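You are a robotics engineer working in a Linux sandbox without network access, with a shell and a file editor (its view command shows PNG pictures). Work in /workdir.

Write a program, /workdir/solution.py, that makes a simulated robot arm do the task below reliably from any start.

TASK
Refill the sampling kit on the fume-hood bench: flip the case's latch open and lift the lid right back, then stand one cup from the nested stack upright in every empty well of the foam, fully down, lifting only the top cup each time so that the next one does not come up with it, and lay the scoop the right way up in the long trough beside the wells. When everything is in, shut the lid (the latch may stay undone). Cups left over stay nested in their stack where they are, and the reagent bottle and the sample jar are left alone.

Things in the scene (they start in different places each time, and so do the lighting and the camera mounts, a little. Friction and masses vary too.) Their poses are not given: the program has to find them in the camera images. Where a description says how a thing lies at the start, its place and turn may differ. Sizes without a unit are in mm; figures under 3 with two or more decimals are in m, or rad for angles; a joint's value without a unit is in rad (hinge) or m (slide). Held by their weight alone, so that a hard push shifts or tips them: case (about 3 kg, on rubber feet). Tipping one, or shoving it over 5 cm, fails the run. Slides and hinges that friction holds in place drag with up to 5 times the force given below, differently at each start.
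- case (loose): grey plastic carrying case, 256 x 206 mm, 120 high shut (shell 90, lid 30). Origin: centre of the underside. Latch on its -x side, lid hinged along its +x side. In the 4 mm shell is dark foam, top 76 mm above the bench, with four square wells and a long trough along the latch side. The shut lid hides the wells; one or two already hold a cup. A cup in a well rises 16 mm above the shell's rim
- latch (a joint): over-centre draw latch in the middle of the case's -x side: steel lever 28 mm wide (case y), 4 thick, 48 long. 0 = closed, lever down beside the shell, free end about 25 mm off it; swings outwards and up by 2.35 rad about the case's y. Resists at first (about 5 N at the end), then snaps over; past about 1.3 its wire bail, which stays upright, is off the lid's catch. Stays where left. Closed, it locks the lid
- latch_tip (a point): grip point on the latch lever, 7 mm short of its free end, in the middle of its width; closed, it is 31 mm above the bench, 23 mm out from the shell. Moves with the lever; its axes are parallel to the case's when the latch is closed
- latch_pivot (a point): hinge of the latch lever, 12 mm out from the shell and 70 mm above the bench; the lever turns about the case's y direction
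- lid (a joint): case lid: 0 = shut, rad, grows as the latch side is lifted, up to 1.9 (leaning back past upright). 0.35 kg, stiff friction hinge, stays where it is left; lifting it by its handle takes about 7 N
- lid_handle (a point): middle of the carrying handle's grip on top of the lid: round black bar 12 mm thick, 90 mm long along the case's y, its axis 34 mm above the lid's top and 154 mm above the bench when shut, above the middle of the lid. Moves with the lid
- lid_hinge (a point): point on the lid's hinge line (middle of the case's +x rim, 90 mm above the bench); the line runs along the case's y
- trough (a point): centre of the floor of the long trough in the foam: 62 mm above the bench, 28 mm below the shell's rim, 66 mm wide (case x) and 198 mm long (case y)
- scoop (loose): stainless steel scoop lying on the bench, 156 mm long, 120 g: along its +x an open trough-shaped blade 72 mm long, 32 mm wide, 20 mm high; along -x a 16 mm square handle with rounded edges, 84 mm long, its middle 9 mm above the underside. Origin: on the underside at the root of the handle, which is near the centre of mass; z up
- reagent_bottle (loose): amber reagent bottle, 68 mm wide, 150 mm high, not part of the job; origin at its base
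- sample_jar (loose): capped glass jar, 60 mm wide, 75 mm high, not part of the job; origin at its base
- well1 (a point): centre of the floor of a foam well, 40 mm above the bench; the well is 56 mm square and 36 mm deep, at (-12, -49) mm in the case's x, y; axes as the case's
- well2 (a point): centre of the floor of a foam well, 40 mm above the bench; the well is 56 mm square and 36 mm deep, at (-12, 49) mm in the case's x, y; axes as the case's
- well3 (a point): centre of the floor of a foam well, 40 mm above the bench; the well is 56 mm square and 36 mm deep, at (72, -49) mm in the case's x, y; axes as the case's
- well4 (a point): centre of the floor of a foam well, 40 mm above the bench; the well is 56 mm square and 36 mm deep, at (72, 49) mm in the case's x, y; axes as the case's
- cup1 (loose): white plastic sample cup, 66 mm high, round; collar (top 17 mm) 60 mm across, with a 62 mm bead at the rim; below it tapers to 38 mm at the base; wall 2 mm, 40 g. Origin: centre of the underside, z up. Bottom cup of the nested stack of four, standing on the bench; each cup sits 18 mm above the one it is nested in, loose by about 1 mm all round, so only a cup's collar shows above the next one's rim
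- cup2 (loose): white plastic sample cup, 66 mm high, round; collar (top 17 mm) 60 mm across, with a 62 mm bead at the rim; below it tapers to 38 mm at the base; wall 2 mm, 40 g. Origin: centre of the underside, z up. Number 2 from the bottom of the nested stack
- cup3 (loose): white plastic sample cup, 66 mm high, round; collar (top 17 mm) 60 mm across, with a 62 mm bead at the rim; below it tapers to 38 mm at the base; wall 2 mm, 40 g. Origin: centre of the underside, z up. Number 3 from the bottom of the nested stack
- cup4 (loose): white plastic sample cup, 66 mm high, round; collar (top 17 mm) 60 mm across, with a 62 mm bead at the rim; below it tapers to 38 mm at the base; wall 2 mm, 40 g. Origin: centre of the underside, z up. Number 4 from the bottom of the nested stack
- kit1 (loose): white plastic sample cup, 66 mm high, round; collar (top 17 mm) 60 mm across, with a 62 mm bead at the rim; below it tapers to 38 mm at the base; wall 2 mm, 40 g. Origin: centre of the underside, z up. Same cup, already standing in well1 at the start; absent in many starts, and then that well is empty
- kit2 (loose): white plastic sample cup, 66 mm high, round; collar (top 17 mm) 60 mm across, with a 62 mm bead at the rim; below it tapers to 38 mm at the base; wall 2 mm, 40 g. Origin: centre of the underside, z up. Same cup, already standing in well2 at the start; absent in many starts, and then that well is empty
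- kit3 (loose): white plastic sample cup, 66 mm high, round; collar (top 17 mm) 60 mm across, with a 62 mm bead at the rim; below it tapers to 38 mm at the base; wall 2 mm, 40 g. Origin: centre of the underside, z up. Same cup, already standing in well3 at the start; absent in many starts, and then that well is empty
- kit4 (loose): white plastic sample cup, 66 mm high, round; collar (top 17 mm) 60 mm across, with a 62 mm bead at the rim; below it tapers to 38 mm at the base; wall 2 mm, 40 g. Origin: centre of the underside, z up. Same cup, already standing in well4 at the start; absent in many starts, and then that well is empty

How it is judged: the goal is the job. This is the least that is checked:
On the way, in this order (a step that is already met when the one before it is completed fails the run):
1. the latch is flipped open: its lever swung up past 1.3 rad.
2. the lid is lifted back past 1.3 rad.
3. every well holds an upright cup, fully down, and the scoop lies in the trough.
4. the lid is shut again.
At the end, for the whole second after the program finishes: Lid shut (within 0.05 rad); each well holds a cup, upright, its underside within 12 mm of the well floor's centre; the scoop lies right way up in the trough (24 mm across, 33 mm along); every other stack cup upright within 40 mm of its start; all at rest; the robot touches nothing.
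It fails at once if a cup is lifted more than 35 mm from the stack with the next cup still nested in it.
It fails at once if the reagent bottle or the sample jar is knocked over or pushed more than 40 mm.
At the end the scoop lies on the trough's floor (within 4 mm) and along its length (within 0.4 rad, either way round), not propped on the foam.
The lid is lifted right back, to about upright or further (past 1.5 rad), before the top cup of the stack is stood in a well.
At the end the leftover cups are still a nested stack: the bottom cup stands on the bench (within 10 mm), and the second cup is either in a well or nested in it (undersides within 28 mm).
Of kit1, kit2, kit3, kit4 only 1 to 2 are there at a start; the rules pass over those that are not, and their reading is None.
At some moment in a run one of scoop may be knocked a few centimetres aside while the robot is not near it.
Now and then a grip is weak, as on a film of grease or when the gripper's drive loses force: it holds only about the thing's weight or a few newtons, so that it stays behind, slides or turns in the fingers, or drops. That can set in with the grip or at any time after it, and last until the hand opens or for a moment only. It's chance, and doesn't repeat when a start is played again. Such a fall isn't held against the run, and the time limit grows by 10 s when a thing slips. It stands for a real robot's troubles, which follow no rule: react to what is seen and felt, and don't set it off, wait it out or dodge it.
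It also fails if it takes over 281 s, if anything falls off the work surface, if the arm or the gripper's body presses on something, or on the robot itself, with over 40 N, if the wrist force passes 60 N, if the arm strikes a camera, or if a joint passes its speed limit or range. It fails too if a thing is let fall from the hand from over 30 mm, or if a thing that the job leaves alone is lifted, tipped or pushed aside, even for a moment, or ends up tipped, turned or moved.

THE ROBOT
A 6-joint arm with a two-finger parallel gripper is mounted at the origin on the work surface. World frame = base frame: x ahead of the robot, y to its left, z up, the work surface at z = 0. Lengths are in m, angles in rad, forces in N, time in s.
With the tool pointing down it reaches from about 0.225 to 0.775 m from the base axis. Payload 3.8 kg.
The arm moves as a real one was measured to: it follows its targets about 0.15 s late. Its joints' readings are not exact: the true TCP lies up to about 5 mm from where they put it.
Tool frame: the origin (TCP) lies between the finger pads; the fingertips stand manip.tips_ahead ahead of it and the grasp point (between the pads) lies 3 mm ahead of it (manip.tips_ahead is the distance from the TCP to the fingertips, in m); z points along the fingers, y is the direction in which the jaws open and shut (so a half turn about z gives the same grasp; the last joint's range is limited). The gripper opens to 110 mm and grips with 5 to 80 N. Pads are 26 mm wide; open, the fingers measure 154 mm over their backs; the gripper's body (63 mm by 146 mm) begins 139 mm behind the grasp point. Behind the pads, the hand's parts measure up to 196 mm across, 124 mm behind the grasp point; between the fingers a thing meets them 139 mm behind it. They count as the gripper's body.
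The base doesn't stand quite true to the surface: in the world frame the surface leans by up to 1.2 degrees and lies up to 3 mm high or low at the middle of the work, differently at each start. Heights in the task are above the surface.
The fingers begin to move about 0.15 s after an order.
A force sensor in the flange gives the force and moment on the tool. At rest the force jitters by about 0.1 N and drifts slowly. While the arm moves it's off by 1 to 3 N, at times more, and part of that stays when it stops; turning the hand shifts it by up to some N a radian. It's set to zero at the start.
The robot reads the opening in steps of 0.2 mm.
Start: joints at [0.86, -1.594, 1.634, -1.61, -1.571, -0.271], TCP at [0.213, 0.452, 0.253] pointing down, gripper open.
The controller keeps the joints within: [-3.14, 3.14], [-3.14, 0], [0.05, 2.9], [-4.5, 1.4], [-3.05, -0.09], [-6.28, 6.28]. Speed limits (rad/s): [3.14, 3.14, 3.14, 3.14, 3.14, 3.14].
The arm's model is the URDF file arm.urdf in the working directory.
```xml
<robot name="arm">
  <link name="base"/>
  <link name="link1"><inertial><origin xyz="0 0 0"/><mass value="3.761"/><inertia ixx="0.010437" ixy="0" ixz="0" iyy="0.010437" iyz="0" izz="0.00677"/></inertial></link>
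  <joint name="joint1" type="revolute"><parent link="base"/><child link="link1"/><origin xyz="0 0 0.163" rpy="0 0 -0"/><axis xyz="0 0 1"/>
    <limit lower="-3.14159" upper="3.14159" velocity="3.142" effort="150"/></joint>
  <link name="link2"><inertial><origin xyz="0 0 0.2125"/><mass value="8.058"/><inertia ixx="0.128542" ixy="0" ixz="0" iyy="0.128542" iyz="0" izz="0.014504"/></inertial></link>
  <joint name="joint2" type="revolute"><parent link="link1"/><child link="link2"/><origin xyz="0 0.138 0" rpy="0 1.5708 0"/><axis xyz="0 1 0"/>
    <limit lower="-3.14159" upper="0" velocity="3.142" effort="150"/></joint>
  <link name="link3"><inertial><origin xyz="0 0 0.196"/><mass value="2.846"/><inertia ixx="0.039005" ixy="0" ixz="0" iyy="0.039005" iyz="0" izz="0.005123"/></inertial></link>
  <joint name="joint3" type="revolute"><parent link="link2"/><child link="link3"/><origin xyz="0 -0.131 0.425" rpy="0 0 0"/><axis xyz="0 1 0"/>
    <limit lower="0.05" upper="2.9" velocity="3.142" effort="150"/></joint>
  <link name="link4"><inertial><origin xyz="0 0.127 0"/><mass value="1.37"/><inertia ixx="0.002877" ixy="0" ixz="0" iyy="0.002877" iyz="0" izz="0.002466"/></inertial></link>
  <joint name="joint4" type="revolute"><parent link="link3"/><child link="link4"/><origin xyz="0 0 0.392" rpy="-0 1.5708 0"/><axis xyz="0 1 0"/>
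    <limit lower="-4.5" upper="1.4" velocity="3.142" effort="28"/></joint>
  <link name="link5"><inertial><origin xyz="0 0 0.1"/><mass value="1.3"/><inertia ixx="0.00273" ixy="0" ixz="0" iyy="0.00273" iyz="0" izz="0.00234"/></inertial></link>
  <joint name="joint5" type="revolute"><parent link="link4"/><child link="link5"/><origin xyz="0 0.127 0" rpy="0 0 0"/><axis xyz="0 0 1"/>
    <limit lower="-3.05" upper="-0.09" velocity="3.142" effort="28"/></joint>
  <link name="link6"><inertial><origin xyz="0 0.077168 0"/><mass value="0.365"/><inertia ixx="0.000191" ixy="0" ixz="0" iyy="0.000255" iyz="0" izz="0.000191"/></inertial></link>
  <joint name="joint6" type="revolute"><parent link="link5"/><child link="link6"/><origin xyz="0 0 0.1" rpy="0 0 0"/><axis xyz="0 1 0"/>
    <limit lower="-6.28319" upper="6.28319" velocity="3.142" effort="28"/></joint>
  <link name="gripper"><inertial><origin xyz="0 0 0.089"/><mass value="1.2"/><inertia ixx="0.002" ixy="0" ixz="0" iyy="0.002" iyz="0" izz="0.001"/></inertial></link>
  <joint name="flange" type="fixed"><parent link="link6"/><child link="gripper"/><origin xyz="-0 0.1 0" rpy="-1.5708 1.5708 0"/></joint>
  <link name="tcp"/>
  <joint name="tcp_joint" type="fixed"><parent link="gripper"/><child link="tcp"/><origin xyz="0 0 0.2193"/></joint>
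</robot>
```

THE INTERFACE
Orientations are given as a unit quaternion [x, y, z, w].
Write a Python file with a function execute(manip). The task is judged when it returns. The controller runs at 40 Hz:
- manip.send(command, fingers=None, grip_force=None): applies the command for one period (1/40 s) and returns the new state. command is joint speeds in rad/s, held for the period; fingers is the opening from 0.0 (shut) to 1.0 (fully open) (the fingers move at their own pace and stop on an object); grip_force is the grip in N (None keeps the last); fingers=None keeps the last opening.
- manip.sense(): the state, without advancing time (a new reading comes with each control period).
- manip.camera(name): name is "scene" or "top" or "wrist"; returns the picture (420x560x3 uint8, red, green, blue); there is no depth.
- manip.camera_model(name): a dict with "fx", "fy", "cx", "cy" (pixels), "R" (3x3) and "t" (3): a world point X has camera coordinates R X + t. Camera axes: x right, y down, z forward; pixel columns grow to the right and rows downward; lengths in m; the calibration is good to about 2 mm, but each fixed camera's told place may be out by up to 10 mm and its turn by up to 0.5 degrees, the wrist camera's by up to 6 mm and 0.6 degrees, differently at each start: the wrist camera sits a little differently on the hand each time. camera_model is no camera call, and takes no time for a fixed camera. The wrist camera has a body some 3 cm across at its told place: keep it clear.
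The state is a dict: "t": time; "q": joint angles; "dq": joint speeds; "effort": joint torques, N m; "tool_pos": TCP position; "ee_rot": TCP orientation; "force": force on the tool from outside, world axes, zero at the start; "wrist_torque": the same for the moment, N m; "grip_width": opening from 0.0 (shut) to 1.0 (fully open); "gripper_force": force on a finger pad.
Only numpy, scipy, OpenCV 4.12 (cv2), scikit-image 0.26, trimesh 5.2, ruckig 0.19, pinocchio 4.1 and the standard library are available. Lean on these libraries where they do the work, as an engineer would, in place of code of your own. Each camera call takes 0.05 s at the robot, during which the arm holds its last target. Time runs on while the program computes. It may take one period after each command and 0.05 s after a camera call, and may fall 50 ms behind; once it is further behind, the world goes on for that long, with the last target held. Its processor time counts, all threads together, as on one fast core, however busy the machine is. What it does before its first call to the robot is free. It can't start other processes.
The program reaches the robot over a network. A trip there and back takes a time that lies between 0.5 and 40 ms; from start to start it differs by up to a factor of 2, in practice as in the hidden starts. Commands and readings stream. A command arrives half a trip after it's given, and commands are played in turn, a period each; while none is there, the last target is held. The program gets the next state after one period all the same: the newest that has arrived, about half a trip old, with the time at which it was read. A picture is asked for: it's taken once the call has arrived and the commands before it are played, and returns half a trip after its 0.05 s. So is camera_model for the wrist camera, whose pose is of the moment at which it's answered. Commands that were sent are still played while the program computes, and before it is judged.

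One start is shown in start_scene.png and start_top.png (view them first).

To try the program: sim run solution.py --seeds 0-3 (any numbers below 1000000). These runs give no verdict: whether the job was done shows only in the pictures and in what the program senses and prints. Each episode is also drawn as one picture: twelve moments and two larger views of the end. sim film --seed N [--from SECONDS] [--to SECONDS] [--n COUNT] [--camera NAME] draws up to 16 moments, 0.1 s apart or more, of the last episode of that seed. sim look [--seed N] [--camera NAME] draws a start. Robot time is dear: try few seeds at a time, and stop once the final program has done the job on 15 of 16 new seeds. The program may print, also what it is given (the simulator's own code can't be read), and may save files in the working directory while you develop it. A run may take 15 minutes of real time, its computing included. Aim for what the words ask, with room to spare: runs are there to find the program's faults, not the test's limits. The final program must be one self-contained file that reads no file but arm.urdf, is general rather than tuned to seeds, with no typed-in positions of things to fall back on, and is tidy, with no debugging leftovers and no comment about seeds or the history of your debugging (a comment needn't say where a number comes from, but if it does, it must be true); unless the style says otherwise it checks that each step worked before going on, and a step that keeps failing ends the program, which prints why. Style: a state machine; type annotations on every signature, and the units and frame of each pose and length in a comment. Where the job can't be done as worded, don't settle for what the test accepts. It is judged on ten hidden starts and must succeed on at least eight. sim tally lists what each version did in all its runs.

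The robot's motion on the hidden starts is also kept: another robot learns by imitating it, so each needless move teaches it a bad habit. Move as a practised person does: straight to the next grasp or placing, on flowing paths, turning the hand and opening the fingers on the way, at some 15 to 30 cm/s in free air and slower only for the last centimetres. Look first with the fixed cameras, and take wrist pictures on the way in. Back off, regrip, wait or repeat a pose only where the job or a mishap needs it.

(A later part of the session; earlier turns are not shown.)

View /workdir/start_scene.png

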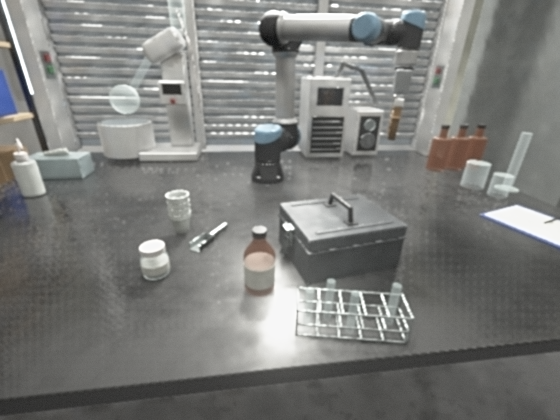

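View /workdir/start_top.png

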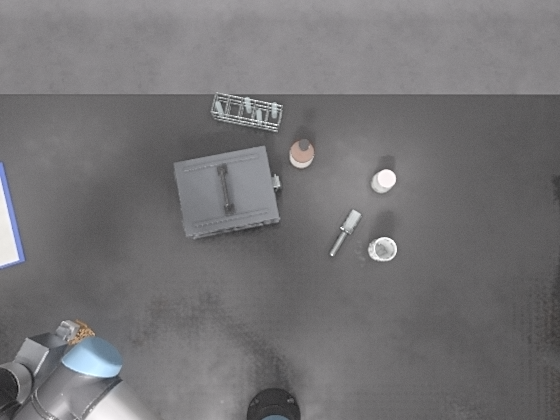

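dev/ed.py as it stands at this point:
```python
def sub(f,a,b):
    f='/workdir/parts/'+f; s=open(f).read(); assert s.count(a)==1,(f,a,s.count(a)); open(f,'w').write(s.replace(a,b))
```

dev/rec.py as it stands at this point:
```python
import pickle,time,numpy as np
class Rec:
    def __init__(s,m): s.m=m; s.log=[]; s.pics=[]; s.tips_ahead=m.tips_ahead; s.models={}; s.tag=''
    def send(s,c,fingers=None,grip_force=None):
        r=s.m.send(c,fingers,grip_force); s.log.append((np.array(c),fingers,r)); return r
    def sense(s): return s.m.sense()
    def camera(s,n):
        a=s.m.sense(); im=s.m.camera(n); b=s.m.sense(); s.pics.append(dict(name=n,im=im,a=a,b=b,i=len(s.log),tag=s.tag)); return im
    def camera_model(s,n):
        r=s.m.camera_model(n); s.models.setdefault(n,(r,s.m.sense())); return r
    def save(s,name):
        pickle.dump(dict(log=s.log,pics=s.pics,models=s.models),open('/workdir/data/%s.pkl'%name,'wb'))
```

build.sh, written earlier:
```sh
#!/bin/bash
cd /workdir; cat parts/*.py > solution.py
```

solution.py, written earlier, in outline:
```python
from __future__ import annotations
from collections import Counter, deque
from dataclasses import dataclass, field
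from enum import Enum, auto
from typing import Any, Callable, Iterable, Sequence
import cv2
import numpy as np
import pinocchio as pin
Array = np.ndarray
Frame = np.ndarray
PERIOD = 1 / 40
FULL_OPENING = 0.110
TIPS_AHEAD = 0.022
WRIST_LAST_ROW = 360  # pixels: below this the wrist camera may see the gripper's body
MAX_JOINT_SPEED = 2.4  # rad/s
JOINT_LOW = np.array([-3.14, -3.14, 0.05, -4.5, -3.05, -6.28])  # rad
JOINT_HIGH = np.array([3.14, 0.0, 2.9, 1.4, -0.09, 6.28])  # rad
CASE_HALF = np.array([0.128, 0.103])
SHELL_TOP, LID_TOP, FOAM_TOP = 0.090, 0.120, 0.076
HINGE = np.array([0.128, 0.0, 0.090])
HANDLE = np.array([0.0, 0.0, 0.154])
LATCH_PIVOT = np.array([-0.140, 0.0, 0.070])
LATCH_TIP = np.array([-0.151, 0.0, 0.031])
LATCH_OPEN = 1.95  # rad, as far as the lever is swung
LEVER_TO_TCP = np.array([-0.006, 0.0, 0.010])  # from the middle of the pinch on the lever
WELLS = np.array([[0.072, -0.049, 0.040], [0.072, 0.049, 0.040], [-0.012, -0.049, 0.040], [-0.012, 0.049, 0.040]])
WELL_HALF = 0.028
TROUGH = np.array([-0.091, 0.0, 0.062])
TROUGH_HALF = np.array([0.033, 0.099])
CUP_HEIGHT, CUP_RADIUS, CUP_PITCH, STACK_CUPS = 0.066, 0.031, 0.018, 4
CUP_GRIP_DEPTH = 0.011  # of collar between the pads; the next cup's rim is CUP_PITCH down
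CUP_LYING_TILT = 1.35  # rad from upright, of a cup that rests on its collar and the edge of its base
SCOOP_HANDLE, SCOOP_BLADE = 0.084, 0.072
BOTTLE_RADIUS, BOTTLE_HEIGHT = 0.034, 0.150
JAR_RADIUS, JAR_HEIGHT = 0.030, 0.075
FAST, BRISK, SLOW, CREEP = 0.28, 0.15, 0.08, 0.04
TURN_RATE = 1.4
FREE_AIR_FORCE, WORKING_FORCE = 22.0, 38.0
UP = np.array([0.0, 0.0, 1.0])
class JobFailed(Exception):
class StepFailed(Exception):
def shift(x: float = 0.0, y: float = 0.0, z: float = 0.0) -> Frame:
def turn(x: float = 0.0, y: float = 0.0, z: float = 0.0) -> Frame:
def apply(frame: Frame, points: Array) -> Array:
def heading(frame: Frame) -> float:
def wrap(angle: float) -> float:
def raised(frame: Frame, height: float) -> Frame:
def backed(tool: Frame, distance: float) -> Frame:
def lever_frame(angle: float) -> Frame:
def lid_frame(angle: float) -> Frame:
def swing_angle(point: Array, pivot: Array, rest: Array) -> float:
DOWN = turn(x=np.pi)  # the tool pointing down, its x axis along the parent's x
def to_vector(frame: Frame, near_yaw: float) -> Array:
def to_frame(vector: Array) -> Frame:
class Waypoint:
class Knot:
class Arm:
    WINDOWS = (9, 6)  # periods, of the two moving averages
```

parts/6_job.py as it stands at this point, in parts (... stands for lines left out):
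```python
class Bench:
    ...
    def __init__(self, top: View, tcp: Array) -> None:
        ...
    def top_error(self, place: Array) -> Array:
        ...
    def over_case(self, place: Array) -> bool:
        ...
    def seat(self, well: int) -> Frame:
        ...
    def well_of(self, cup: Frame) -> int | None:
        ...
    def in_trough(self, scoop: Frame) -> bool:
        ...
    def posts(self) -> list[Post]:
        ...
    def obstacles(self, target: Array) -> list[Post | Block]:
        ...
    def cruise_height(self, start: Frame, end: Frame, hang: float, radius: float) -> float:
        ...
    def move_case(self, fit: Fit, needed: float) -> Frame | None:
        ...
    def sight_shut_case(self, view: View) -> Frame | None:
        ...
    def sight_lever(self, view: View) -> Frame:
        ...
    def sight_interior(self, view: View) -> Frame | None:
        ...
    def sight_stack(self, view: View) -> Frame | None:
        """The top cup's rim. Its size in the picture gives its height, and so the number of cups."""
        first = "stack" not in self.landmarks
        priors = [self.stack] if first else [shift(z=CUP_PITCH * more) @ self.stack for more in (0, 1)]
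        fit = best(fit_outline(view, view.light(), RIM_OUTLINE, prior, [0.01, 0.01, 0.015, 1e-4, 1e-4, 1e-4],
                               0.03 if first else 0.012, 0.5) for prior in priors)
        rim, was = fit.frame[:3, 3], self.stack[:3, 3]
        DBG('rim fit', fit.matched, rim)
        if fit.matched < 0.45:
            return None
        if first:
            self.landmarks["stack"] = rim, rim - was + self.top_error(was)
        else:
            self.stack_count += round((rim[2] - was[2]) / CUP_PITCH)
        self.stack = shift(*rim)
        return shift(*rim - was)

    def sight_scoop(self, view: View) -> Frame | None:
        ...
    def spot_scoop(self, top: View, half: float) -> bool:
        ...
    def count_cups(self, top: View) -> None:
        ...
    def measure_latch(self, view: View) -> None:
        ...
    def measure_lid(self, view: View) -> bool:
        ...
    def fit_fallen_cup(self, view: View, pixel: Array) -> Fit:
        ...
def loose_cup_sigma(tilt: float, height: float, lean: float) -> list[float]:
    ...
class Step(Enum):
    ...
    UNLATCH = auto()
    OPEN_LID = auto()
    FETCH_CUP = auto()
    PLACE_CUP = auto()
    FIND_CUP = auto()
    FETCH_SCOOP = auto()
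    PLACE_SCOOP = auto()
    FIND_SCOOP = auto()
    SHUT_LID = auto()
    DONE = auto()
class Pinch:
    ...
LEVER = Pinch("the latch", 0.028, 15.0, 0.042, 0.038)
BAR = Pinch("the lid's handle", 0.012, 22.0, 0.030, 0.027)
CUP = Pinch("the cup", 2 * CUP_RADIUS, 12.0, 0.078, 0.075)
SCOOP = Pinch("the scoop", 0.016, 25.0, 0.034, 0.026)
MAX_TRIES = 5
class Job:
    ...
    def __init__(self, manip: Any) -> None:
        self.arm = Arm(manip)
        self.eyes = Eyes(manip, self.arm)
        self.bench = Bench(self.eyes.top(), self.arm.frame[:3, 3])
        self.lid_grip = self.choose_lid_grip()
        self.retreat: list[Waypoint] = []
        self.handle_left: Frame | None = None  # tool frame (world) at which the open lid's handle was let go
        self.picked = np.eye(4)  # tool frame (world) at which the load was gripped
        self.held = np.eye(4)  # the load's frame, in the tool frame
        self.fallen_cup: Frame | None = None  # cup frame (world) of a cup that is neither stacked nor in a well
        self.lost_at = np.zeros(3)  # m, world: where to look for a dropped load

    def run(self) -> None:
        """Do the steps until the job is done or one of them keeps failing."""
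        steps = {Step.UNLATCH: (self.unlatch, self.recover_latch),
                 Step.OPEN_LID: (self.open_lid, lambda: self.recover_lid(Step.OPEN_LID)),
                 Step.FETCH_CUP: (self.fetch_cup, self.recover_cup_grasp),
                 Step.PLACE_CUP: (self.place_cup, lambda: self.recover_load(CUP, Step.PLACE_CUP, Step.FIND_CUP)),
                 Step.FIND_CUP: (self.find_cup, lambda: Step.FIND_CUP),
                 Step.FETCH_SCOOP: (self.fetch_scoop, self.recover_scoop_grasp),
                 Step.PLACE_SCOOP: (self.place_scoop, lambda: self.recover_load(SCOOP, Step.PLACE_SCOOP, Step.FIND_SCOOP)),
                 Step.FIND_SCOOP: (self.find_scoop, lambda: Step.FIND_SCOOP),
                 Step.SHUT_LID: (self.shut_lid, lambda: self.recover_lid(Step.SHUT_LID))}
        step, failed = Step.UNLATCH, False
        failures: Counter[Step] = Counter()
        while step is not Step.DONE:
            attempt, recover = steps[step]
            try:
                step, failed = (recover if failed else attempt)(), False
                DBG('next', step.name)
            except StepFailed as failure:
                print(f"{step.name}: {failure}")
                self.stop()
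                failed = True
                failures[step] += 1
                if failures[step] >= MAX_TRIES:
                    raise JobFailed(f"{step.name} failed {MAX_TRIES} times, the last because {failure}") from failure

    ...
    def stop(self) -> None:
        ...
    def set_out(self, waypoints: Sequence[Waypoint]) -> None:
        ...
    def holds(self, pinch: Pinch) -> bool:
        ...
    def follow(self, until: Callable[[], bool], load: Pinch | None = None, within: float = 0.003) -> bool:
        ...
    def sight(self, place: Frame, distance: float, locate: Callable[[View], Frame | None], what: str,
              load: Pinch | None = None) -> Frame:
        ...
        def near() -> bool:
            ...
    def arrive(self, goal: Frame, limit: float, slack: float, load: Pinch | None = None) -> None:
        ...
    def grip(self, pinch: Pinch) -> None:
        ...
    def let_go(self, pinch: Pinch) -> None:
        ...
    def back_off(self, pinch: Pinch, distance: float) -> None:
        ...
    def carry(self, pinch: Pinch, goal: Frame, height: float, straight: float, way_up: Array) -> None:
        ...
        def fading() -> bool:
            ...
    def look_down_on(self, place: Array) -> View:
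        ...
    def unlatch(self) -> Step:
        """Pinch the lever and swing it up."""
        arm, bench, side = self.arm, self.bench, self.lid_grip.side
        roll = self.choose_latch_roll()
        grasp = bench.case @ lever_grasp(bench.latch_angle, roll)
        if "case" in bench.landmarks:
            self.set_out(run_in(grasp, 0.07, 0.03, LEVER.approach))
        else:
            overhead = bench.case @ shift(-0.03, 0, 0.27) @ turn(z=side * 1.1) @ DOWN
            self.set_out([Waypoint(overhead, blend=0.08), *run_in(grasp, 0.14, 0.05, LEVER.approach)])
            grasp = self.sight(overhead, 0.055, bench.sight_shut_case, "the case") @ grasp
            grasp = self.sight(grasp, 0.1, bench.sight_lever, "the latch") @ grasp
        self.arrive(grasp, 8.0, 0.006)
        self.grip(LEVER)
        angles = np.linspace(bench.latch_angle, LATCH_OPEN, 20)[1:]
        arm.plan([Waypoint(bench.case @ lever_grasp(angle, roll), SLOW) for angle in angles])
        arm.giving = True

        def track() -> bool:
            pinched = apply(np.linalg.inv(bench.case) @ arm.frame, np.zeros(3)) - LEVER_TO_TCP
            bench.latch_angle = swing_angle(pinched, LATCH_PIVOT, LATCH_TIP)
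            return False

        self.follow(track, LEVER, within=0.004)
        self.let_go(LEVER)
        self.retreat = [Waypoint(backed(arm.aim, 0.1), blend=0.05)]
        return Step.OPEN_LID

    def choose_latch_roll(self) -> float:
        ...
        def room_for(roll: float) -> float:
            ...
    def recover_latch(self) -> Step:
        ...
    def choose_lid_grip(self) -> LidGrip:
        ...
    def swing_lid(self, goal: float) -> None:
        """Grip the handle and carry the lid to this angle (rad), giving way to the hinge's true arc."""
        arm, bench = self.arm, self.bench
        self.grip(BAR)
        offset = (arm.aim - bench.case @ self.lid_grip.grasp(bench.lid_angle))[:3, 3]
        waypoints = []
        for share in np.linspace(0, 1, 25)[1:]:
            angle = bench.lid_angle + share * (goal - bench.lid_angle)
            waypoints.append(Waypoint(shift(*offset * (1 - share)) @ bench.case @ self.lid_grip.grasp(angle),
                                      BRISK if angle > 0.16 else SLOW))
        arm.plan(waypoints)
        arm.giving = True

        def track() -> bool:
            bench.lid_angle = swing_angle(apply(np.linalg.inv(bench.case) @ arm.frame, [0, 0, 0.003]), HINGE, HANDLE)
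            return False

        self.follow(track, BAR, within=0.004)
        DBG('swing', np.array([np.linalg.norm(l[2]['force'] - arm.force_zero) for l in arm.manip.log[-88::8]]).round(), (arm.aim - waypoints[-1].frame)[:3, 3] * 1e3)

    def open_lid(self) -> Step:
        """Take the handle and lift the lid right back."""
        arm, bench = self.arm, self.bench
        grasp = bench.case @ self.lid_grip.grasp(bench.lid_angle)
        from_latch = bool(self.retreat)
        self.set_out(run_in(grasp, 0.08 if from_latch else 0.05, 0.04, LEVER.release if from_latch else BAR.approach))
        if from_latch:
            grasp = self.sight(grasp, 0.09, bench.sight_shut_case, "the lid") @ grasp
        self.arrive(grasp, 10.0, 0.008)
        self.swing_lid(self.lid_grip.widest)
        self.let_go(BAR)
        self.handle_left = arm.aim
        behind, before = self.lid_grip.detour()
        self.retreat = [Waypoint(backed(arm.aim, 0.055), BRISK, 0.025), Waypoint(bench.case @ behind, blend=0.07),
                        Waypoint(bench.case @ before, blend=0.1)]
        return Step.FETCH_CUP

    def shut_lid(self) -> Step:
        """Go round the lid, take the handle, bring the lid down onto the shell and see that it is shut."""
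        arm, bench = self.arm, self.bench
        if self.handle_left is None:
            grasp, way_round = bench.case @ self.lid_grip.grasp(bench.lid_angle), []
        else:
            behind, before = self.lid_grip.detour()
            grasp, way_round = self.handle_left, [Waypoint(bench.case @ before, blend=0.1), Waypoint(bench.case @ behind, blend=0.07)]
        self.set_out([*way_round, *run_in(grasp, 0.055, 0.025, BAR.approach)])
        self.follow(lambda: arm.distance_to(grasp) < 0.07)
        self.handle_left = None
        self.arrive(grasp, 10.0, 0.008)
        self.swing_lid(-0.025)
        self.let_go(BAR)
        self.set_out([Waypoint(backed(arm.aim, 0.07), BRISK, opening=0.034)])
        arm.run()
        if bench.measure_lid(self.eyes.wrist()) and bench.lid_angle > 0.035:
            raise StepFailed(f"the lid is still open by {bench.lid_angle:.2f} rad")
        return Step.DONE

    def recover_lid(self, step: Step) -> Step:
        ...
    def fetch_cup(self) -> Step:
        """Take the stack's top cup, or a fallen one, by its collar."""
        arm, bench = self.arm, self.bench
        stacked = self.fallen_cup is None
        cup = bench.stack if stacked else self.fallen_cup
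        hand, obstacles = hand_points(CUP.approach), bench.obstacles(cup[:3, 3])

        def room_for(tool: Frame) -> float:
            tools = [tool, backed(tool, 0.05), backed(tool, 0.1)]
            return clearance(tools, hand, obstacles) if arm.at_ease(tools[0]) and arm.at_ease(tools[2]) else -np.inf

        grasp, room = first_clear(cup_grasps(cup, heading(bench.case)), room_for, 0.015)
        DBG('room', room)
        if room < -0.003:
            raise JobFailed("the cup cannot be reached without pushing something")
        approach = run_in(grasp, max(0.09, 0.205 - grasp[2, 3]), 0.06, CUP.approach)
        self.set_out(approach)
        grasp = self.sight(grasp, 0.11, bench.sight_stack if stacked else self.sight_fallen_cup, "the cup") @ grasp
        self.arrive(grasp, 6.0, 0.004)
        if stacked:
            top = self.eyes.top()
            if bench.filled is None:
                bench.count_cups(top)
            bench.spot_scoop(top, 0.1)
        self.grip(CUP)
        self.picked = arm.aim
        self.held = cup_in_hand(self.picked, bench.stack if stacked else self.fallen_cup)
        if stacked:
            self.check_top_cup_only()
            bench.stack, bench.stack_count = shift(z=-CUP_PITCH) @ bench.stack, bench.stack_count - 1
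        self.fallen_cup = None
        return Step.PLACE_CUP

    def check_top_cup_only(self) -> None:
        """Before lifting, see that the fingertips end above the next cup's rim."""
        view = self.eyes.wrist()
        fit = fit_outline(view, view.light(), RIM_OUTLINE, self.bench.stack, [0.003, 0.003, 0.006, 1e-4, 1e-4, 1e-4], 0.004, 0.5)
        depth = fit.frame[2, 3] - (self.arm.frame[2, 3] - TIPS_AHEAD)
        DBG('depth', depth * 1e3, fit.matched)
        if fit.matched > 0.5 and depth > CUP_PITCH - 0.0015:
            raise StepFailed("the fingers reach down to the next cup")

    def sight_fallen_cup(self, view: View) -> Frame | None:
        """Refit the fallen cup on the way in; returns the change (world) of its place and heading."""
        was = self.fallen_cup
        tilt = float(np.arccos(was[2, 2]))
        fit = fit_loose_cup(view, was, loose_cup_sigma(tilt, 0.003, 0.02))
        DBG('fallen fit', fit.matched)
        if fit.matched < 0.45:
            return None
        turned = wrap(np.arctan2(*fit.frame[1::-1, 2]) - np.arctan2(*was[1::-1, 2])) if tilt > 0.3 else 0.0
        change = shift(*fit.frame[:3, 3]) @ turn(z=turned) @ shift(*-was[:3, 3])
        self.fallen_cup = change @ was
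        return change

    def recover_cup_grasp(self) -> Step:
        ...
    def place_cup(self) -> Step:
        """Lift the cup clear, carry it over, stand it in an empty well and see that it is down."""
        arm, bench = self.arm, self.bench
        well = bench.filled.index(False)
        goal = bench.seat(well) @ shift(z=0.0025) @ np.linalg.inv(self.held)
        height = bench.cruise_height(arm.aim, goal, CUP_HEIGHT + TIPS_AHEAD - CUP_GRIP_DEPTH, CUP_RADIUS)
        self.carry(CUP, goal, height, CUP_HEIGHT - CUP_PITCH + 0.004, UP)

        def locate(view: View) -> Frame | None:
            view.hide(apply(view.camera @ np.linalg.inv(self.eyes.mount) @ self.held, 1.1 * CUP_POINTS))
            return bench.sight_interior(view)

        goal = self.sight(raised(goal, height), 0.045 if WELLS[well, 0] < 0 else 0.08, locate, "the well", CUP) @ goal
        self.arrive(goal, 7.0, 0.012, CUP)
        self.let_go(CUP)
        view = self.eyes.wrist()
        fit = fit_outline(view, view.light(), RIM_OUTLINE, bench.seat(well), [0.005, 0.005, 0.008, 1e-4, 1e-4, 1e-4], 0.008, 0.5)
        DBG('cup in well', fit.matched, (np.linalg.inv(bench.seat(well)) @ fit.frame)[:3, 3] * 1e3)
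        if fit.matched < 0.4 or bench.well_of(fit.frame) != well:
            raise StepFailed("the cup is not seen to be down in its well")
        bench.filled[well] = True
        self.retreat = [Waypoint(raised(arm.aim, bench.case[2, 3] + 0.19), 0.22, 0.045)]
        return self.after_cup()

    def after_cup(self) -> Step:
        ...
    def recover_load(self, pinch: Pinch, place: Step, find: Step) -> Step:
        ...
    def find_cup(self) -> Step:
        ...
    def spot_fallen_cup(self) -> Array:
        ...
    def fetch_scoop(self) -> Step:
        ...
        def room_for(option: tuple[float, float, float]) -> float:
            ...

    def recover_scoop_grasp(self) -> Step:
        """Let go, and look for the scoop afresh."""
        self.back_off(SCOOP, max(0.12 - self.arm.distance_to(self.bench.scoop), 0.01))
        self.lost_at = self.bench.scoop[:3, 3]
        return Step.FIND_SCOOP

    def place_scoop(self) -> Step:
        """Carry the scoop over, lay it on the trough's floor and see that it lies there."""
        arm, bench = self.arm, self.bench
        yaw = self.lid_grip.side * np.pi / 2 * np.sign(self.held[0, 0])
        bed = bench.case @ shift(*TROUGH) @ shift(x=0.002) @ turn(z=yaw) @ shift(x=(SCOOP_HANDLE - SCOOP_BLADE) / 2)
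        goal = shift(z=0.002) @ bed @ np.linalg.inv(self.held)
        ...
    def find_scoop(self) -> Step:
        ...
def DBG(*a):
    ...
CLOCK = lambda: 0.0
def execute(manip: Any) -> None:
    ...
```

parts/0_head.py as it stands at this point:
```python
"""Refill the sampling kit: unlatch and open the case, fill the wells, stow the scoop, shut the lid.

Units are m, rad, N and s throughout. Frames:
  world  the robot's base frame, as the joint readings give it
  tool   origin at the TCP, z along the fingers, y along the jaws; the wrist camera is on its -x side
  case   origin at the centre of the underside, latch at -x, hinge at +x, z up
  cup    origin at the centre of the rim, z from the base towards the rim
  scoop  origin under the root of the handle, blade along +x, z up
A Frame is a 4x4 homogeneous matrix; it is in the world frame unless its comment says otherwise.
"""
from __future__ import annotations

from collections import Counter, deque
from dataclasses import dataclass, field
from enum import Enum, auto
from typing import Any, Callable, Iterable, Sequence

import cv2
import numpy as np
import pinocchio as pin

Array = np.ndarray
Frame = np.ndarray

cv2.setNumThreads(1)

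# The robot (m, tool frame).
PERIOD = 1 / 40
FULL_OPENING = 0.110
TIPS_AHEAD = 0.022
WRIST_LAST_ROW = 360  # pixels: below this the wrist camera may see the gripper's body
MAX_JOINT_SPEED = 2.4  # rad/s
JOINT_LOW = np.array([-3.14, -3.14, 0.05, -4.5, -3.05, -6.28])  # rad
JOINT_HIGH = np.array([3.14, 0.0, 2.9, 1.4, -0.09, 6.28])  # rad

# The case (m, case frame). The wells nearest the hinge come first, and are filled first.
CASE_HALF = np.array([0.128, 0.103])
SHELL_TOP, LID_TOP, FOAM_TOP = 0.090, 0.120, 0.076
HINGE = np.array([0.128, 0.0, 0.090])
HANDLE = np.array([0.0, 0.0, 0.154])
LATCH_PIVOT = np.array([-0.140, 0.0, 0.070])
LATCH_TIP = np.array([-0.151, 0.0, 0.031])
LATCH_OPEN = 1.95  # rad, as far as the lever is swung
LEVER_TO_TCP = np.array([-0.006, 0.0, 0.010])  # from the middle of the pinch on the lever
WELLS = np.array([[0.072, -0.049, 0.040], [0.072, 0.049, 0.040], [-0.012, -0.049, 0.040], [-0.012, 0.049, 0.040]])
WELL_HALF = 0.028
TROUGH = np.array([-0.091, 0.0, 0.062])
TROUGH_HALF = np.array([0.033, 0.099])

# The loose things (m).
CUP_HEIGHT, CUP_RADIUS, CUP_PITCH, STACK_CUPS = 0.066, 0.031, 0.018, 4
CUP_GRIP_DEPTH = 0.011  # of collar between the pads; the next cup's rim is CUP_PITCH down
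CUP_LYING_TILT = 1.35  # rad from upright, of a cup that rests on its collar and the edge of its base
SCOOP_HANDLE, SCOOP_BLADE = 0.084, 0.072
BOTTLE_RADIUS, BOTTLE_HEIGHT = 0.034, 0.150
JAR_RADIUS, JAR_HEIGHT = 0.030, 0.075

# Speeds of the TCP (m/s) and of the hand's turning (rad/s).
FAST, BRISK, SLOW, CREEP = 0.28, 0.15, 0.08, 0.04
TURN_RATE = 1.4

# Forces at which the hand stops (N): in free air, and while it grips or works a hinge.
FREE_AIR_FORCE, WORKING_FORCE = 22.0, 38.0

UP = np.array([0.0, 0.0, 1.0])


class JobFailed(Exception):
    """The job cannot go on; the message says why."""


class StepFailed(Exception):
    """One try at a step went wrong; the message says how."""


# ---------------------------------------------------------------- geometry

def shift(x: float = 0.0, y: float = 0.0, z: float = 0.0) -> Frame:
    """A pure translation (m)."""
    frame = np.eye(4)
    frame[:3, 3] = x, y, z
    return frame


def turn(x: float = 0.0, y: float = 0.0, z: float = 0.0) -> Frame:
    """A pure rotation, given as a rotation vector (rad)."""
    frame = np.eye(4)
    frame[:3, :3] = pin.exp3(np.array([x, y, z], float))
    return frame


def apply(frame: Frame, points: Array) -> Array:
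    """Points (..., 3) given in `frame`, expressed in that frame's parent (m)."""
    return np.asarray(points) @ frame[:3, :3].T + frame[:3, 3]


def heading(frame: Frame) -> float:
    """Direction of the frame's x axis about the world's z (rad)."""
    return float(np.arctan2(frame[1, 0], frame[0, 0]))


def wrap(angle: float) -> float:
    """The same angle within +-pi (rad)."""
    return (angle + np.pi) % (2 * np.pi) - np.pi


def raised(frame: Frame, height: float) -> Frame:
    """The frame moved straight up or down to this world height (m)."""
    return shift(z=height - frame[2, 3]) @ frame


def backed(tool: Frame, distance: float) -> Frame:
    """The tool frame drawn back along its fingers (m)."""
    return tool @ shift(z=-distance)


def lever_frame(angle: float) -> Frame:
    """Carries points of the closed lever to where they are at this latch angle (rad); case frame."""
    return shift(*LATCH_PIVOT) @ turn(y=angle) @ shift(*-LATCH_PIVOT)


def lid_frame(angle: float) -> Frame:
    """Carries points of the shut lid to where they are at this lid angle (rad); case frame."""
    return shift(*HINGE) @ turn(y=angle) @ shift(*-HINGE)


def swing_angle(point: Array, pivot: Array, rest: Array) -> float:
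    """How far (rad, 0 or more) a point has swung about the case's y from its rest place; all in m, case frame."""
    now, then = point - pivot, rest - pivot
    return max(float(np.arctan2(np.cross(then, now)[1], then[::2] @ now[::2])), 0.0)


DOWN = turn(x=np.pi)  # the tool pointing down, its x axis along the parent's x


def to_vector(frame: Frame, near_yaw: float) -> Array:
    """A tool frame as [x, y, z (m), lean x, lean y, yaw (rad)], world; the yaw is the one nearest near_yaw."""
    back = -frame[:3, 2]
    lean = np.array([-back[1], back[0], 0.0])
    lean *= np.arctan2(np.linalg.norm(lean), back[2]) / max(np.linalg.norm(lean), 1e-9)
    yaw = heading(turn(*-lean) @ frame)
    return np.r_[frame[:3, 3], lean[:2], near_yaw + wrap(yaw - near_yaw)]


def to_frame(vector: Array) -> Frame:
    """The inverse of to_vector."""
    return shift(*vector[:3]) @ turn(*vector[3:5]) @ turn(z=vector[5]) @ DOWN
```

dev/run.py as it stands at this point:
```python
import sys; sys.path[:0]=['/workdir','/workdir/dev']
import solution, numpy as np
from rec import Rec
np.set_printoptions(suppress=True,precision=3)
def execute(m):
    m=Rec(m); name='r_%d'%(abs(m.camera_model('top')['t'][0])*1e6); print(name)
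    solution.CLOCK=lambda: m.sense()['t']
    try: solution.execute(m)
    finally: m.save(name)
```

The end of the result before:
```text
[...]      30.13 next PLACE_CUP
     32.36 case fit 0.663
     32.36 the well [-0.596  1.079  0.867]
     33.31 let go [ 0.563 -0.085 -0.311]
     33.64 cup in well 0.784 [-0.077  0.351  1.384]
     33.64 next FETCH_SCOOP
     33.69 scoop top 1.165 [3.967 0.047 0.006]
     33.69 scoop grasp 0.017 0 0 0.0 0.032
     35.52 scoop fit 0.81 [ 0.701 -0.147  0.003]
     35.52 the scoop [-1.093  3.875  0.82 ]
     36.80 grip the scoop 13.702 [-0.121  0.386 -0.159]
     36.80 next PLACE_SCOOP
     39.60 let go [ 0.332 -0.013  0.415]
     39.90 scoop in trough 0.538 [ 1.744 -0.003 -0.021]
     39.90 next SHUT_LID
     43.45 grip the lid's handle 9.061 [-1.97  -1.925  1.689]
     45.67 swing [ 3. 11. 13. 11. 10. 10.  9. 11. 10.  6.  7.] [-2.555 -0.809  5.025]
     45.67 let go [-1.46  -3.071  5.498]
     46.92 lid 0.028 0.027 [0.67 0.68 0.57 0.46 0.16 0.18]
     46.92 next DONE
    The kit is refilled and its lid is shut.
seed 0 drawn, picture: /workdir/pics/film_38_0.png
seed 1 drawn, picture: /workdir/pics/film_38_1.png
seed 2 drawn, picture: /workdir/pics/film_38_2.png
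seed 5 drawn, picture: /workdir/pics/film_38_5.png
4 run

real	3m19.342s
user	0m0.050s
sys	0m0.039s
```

```bash
cd /workdir/dev; python3 - <<'E'
from ed import sub
sub('6_job.py','''        """Grip the handle and carry the lid to this angle (rad), giving way to the hinge's true arc."""''','''        """Grip the handle and carry the lid to this angle (rad), giving way to the hinge's true arc.

        A goal below 0 ends when the lid is felt to meet the shell.
        """''')
sub('6_job.py','''np.linspace(0, 1, 25)[1:]:''','''np.linspace(0, 1, 41)[1:]:''')
sub('6_job.py','''                                      BRISK if angle > 0.16 else SLOW))''','''                                      np.interp(angle, [0.0, 0.25], [0.03, BRISK]) if goal < 0 else BRISK))''')
sub('6_job.py','''        arm.giving = True

        def track() -> bool:
            bench.lid_angle = swing_angle(apply(np.linalg.inv(bench.case) @ arm.frame, [0, 0, 0.003]), HINGE, HANDLE)
            return False

        self.follow(track, BAR, within=0.004)
''','''        arm.giving = True
        drag = deque([6.0], maxlen=8)  # N, upward force while the lid is still coming down

        def landed() -> bool:
            bench.lid_angle = swing_angle(apply(np.linalg.inv(bench.case) @ arm.frame, [0, 0, 0.003]), HINGE, HANDLE)
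            if bench.lid_angle > 0.12:
                drag.append(arm.force[2])
            return goal < 0 and bench.lid_angle < 0.12 and arm.force[2] > np.mean(drag) + 7

        if self.follow(landed, BAR, within=0.004):
            arm.halt(touching=True)
''')
sub('6_job.py','self.swing_lid(-0.025)','self.swing_lid(-0.1)')
sub('6_job.py','''        self.handle_left = arm.aim
''','''        self.handle_left = backed(arm.aim, -0.002)
''')
sub('6_job.py',"(world) at which the open lid's handle was let go","(world) for retaking the open lid's handle")
sub('0_head.py','CUP_GRIP_DEPTH = 0.011','CUP_GRIP_DEPTH = 0.012')
sub('6_job.py','''        self.held = cup_in_hand(self.picked, bench.stack if stacked else self.fallen_cup)
        if stacked:
            self.check_top_cup_only()
''','''        self.held = cup_in_hand(self.picked, self.gripped_top_cup() if stacked else self.fallen_cup)
        if stacked:
''')
sub('6_job.py','''    def check_top_cup_only(self) -> None:
        """Before lifting, see that the fingertips end above the next cup's rim."""''','''    def gripped_top_cup(self) -> Frame:
        """The frame (world) of the cup between the fingers; fails if they reach down to the next cup's rim."""''')
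sub('6_job.py','''        if fit.matched > 0.5 and depth > CUP_PITCH - 0.0015:
            raise StepFailed("the fingers reach down to the next cup")
''','''        if fit.matched < 0.45:
            return self.bench.stack
        if depth > CUP_PITCH - 0.0015:
            raise StepFailed("the fingers reach down to the next cup")
        return fit.frame
''')
sub('6_job.py','shift(z=0.0025)','shift(z=0.003)')
sub('6_job.py','''            top = self.eyes.top()
            if bench.filled is None:
                bench.count_cups(top)
            bench.spot_scoop(top, 0.1)
''','''            top = self.eyes.top()
            if bench.filled is None:
                bench.count_cups(top)
            if bench.filled.count(False) == 1:
                bench.spot_scoop(top, 0.1)
''')
E
cd ..; ./build.sh; cat > dev/inj.py <<'E'
import sys; sys.path[:0]=['/workdir','/workdir/dev']
import solution, numpy as np, json
from rec import Rec
np.set_printoptions(suppress=True,precision=3)
class Inj(Rec):
    """Faults: (method, nth call, seconds after the grip holds / step start, seconds the width reading is frozen)."""
    def setup(s,faults):
        s.faults=faults; s.count={}; s.active=None; s.n=0
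        for name in ('unlatch','open_lid','place_cup','place_scoop','shut_lid'):
            def wrap(f,name=name):
                def g(job):
                    s.count[name]=s.count.get(name,0)+1; s.n=0
                    s.active=next((x for x in s.faults if x[0]==name and x[1]==s.count[name]),None)
                    return f(job)
                return g
            setattr(solution.Job,name,wrap(getattr(solution.Job,name)))
    def send(s,c,fingers=None,grip_force=None):
        a=s.active
        if a and (fingers==0 or s.n>0):
            s.n+=1; k=s.n-int(a[2]*40)
            if k==0: s.w=s.m.sense()['grip_width']; s.f=s.m.sense()['gripper_force']; print('INJECT',a,s.m.sense()['t'],s.m.sense()['tool_pos'])
            if 0<=k<max(a[3]*40,6): fingers=s.w+a[4]/110
            r=dict(Rec.send(s,c,fingers,grip_force))
            if 0<=k<a[3]*40+8: r['grip_width']=s.w; r['gripper_force']=s.f
            return r
        return Rec.send(s,c,fingers,grip_force)
def execute(m):
    m=Inj(m); name='i_%d'%(abs(m.camera_model('top')['t'][0])*1e6); print(name)
    m.setup(json.load(open('/workdir/dev/faults.json'))[name]); solution.CLOCK=lambda: m.sense()['t']
    try: solution.execute(m)
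    finally: m.save(name)
E
cat > dev/faults.json <<'E'
{"i_11411":[["unlatch",1,0.3,0.4,10],["open_lid",1,0.5,0.25,14],["place_cup",1,1.3,0.2,12],["place_scoop",1,1.4,0.2,12]],
 "i_5394":[["unlatch",1,0.65,0.3,10],["place_cup",1,0.45,0.2,12],["place_cup",2,1.45,0.2,12],["place_scoop",1,0.2,0.3,12],["shut_lid",1,1.6,0.2,12]]}
E
sim run dev/inj.py --seeds 3,4
```

```text
seed 3: ran (78.48 s, 1.08 s of it while the program computed)
  peaks (forces smoothed over 0.04 s; joint_speed as a share of its limit): {'wrist_N': 19.23, 'joint_speed': 0.58}
  printed:
    i_11411
      0.19 LidGrip(widest=1.8, lean=0.25, side=1)
      0.19 latch roll 0 0.087
      2.05 case fit 0.755
      2.05 the case [-0.234  2.958  1.103]
      3.20 case fit 0.839
      3.20 the latch [ 0.306 -0.036  0.123]
      4.25 grip the latch 25.635 [-1.881 -0.064  1.946]
    INJECT ['unlatch', 1, 0.3, 0.4, 10] 4.25 [0.574 0.022 0.045]
    UNLATCH: the latch slipped
      6.55 latch [0.75 0.75 0.54 0.5  0.54 0.48 0.37 0.35 0.34 0.28 0.23 0.3 ]
      6.55 next UNLATCH
      6.55 latch roll 0 0.087
      7.95 grip the latch 25.635 [-3.061 -0.768  3.192]
      9.18 let go [ -2.665 -10.201   0.287]
      9.43 next OPEN_LID
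     10.93 case fit 0.746
     10.93 the lid [-2.622  0.501 -0.304]
     12.01 grip the lid's handle 9.061 [-0.16  -1.877  0.005]
    INJECT ['open_lid', 1, 0.5, 0.25, 14] 12.1583 [0.564 0.176 0.158]
     14.11 swing [ 1.  3. 10. 11. 11. 15. 17. 17. 15. 16. 15.] [0.913 0.554 6.664]
     14.11 let go [ 5.015 -0.106  9.952]
     14.41 next FETCH_CUP
     14.41 room 0.16
     17.53 rim fit 0.9 [ 0.414 -0.159  0.119]
     17.53 the cup [-0.206  2.239 -2.504]
     18.47 wells [ 0.662 -0.291  0.644 -0.127]
     18.77 grip the cup 58.122 [ 0.417 -0.034  0.467]
     18.82 depth 11.955 0.711
     18.82 next PLACE_CUP
    INJECT ['place_cup', 1, 1.3, 0.2, 12] 20.0917 [ 0.449 -0.016  0.222]
    PLACE_CUP: the cup slipped
     20.72 let go [-0.351  0.747 -0.694]
     21.17 next FIND_CUP
     22.59 fallen [190.693 197.783] (0.3994505023397304, array([[-0.406, -0.456,  0.792],
           [ 0.635,  0.19 ,  0.121]]))
    FIND_CUP: the dropped cup is not in the wrist picture
     22.85 next FIND_CUP
     24.27 fallen None None
    FIND_CUP: the dropped cup is not in the wrist picture
     24.52 next FIND_CUP
     25.96 fallen [293.317 125.912] (0.7191011235955056, array([[-0.282, -0.934,  0.22 ],
           [ 0.435, -0.052,  0.033]]))
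     25.96 next FETCH_CUP
     25.96 room 0.015
     28.51 fallen fit 0.674
     28.51 the cup [-6.124 -6.121 -2.656]
     29.63 grip the cup 59.006 [ 0.096 -0.236  0.251]
     29.63 next PLACE_CUP
     32.27 case fit 0.745
     32.27 the well [1.678 7.038 1.348]
     33.62 let go [ 0.708  0.369 -0.075]
     33.94 cup in well 0.731 [-1.912  1.252  2.055]
     33.94 next FETCH_CUP
     33.94 room 0.16
     35.89 rim fit 0.8 [ 0.415 -0.16   0.102]
     35.89 the cup [ 1.221 -0.694  1.35 ]
     36.83 scoop top 1.162 [-1.058  1.86  -1.229]
     37.12 grip the cup 57.68 [-0.128 -0.094  0.417]
     37.17 depth 10.662 0.741
     37.17 next PLACE_CUP
     39.13 case fit 0.56
     39.13 the well [1.941 2.24  1.136]
     40.11 let go [ 0.165 -0.441 -0.506]
     40.43 cup in well 0.744 [-0.253 -0.006  1.337]
     40.43 next FETCH_SCOOP
     40.48 scoop top 1.048 [-49.404  -1.316  -0.101]
     40.48 scoop grasp 0.017 0 0 3.142 0.021
     42.74 scoop fit 0.589 [ 0.581 -0.049  0.   ]
     42.74 the scoop [ 0.308 -3.281  0.291]
     44.04 grip the scoop 13.702 [-0.848  0.006 -0.113]
     44.04 next PLACE_SCOOP
    INJECT ['place_scoop', 1, 1.4, 0.2, 12] 45.4167 [0.565 0.035 0.188]
    PLACE_SCOOP: the scoop slipped
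     46.07 let go [-0.373 -0.097 -1.108]
     46.39 next FIND_SCOOP
     48.49 found scoop 0.638 [0.581 0.107 0.093] 0.403
     48.49 next FETCH_SCOOP
     48.49 scoop grasp 0.017 -0.35 0 3.142 0.014
     50.00 scoop fit 0.63 [0.574 0.105 0.096]
     50.00 the scoop [-7.556 -2.319  3.132]
     51.30 grip the scoop 1.989 [ 0.067  0.796 -0.413]
    FETCH_SCOOP: the fingers closed to 2 mm on the scoop
     51.50 let go [ 0.156  0.828 -0.335]
     52.77 next FIND_SCOOP
     54.70 found scoop 0.677 [0.583 0.106 0.082] 0.694
     54.70 next FETCH_SCOOP
     54.70 scoop grasp 0.017 0 -0.18 3.142 0.012
     56.17 scoop fit 0.661 [0.581 0.105 0.071]
     56.17 the scoop [ -3.065  -1.175 -11.978]
     57.58 grip the scoop 1.326 [-0.41   2.029  2.183]
    FETCH_SCOOP: the fingers closed to 1 mm on the scoop
     57.77 let go [-0.255  1.647  1.737]
     59.08 next FIND_SCOOP
     61.02 found scoop 0.72 [0.582 0.102 0.09 ] 0.668
     61.02 next FETCH_SCOOP
     61.02 scoop grasp 0.017 0.35 -0.18 3.142 0.013
     62.62 scoop fit 0.758 [0.587 0.105 0.084]
     62.62 the scoop [ 1.933  2.381 -7.661]
     63.97 grip the scoop 1.989 [ 0.498 -0.086 -0.388]
    FETCH_SCOOP: the fingers closed to 2 mm on the scoop
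     64.17 let go [ 0.494 -0.205 -0.473]
     65.47 next FIND_SCOOP
     67.47 found scoop 0.694 [0.581 0.102 0.092] 0.709
     67.47 next FETCH_SCOOP
     67.47 scoop grasp 0.017 0.35 -0.18 3.142 0.014
     69.12 scoop fit 0.638 [0.586 0.106 0.09 ]
     69.12 the scoop [ 4.193  4.497 -2.01 ]
     70.42 grip the scoop 1.989 [ 1.391 -0.196 -0.142]
    FETCH_SCOOP: the fingers closed to 2 mm on the scoop
     70.62 let go [ 1.245 -0.284 -0.037]
     71.92 next FIND_SCOOP
     73.99 found scoop 0.711 [0.581 0.102 0.091] 0.655
     73.99 next FETCH_SCOOP
     73.99 scoop grasp 0.017 0.35 -0.18 3.142 0.014
     75.60 scoop fit 0.718 [0.591 0.107 0.086]
     75.60 the scoop [ 6.634  3.957 -6.125]
     76.92 grip the scoop 1.989 [-0.031 -0.259 -0.691]
    FETCH_SCOOP: the fingers closed to 2 mm on the scoop
    Stopped: FETCH_SCOOP failed 5 times, the last because the fingers closed to 2 mm on the scoop
seed 4: ran (62.84 s, 0.44 s of it while the program computed)
  peaks (forces smoothed over 0.04 s; joint_speed as a share of its limit): {'wrist_N': 18.88, 'joint_speed': 0.65}
  printed:
    i_5394
      0.21 LidGrip(widest=1.8, lean=0.55, side=1)
      0.21 latch roll 0 0.191
      1.74 case fit 0.666
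      1.74 the case [8.447 2.094 4.809]
      2.92 case fit 0.893
      2.92 the latch [ 0.409 -0.119  0.129]
      3.97 grip the latch 25.635 [-5.646 -0.056  3.528]
    INJECT ['unlatch', 1, 0.65, 0.3, 10] 4.3167 [0.496 0.093 0.053]
    UNLATCH: the latch slipped
      6.40 latch [0.36 0.36 0.44 0.38 0.57 0.66 0.62 0.59 0.53 0.48 0.5  0.51 0.64 0.65
     0.49 0.46 0.46]
      6.40 next UNLATCH
      6.40 latch roll 0 0.192
      7.70 grip the latch 25.414 [-4.071  0.023  2.165]
      8.70 let go [ -4.305 -11.777   0.162]
      8.95 next OPEN_LID
     10.46 case fit 0.749
     10.46 the lid [-2.125  0.687  0.446]
     11.56 grip the lid's handle 9.282 [-2.019 -3.604  0.588]
     13.66 swing [ 1.  4. 13. 12. 11. 11. 10. 10. 10.  8.  6.] [ 1.113 -0.958  2.134]
     13.66 let go [ 5.197 -1.063  3.351]
     13.93 next FETCH_CUP
     13.93 room 0.158
     17.71 rim fit 0.911 [ 0.512 -0.235  0.129]
     17.71 the cup [  6.996 -10.881   4.643]
     18.64 wells [-0.319 -0.361  0.711  0.689]
     18.94 grip the cup 58.564 [-0.67   0.579  0.396]
     18.99 depth 10.312 0.695
     18.99 next PLACE_CUP
    INJECT ['place_cup', 1, 0.45, 0.2, 12] 19.4167 [ 0.512 -0.235  0.154]
    PLACE_CUP: the cup slipped
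     20.04 let go [ 1.     0.746 -0.859]
     20.49 next FIND_CUP
     21.48 rim fit 0.852 [ 0.513 -0.235  0.129]
     21.48 next FETCH_CUP
     21.48 room 0.155
     22.15 rim fit 0.922 [ 0.511 -0.236  0.129]
     22.15 the cup [-1.704 -0.929  0.435]
     23.32 grip the cup 58.564 [-0.77   0.097  0.861]
     23.38 depth 10.269 0.78
     23.38 next PLACE_CUP
    INJECT ['place_cup', 2, 1.45, 0.2, 12] 24.8083 [ 0.536 -0.043  0.226]
    PLACE_CUP: the cup slipped
     25.43 let go [ 0.454  1.316 -1.132]
     25.88 next FIND_CUP
     27.05 fallen [217.328  86.07 ] (0.5955056179775281, array([[0.97 , 0.138, 0.202],
           [0.653, 0.071, 0.04 ]]))
     27.05 next FETCH_CUP
     27.05 room 0.015
     28.51 fallen fit 0.618
     28.51 the cup [-0.952 -3.699 -2.537]
     29.68 grip the cup 59.006 [-0.517 -0.446  0.422]
     29.68 next PLACE_CUP
     31.66 case fit 0.757
     31.66 the well [ 5.322  0.422 -0.322]
     32.88 let go [-0.392  0.314 -0.175]
     33.21 cup in well 0.442 [-3.854  1.323  3.02 ]
     33.21 next FETCH_CUP
     33.21 room 0.149
     35.62 rim fit 0.978 [ 0.512 -0.236  0.112]
     35.62 the cup [0.52  0.387 1.123]
     36.54 scoop top 1.176 [ 4.327 -8.821  2.935]
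     36.84 grip the cup 58.122 [-0.84   1.97   0.373]
     36.90 depth 10.077 0.915
     36.90 next PLACE_CUP
     39.50 case fit 0.742
     39.50 the well [-1.821  2.692  1.744]
     40.58 let go [ 0.488 -0.904 -0.751]
     40.90 cup in well 0.73 [-0.686  0.306  2.209]
     40.90 next FETCH_SCOOP
     40.96 scoop top 1.154 [-0.374  2.275 -0.019]
     40.96 scoop grasp 0.017 0 0 3.142 0.087
     43.18 scoop fit 0.605 [ 0.441 -0.07   0.008]
     43.18 the scoop [-3.569 -1.657  0.574]
     44.46 grip the scoop 13.702 [-0.649  0.301  0.794]
     44.46 next PLACE_SCOOP
    INJECT ['place_scoop', 1, 0.2, 0.3, 12] 44.6333 [ 0.425 -0.077  0.034]
    PLACE_SCOOP: the scoop slipped
     45.38 let go [ 0.827 -0.199  0.367]
     45.71 next FIND_SCOOP
     48.07 found scoop 0.597 [ 0.443 -0.069  0.008] 0.341
     48.07 next FETCH_SCOOP
     48.07 scoop grasp 0.017 0 0 3.142 0.087
     49.94 scoop fit 0.629 [ 0.439 -0.07   0.009]
     49.94 the scoop [-3.84  -1.85   0.902]
     51.22 grip the scoop 13.702 [0.209 0.339 1.729]
     51.22 next PLACE_SCOOP
     53.92 let go [-0.046 -0.454 -0.594]
     54.23 scoop in trough 0.62 [ 0.106 -0.058  0.112]
     54.23 next SHUT_LID
     57.70 grip the lid's handle 9.282 [-1.147  0.608  1.504]
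    INJECT ['shut_lid', 1, 1.6, 0.2, 12] 58.975 [0.536 0.335 0.231]
     60.27 swing [10.  9.  9. 10.  9.  8.  5.  6.  7.  5.  6.] [-0.967  4.544  8.081]
     60.27 let go [-7.045  2.321 11.008]
     61.45 lid 0.0 -0.003 [0.7  0.49 0.31 0.23 0.15]
     61.45 next DONE
    The kit is refilled and its lid is shut.
seed 3 drawn, picture: /workdir/pics/film_40_3.png
seed 4 drawn, picture: /workdir/pics/film_40_4.png
2 run
```

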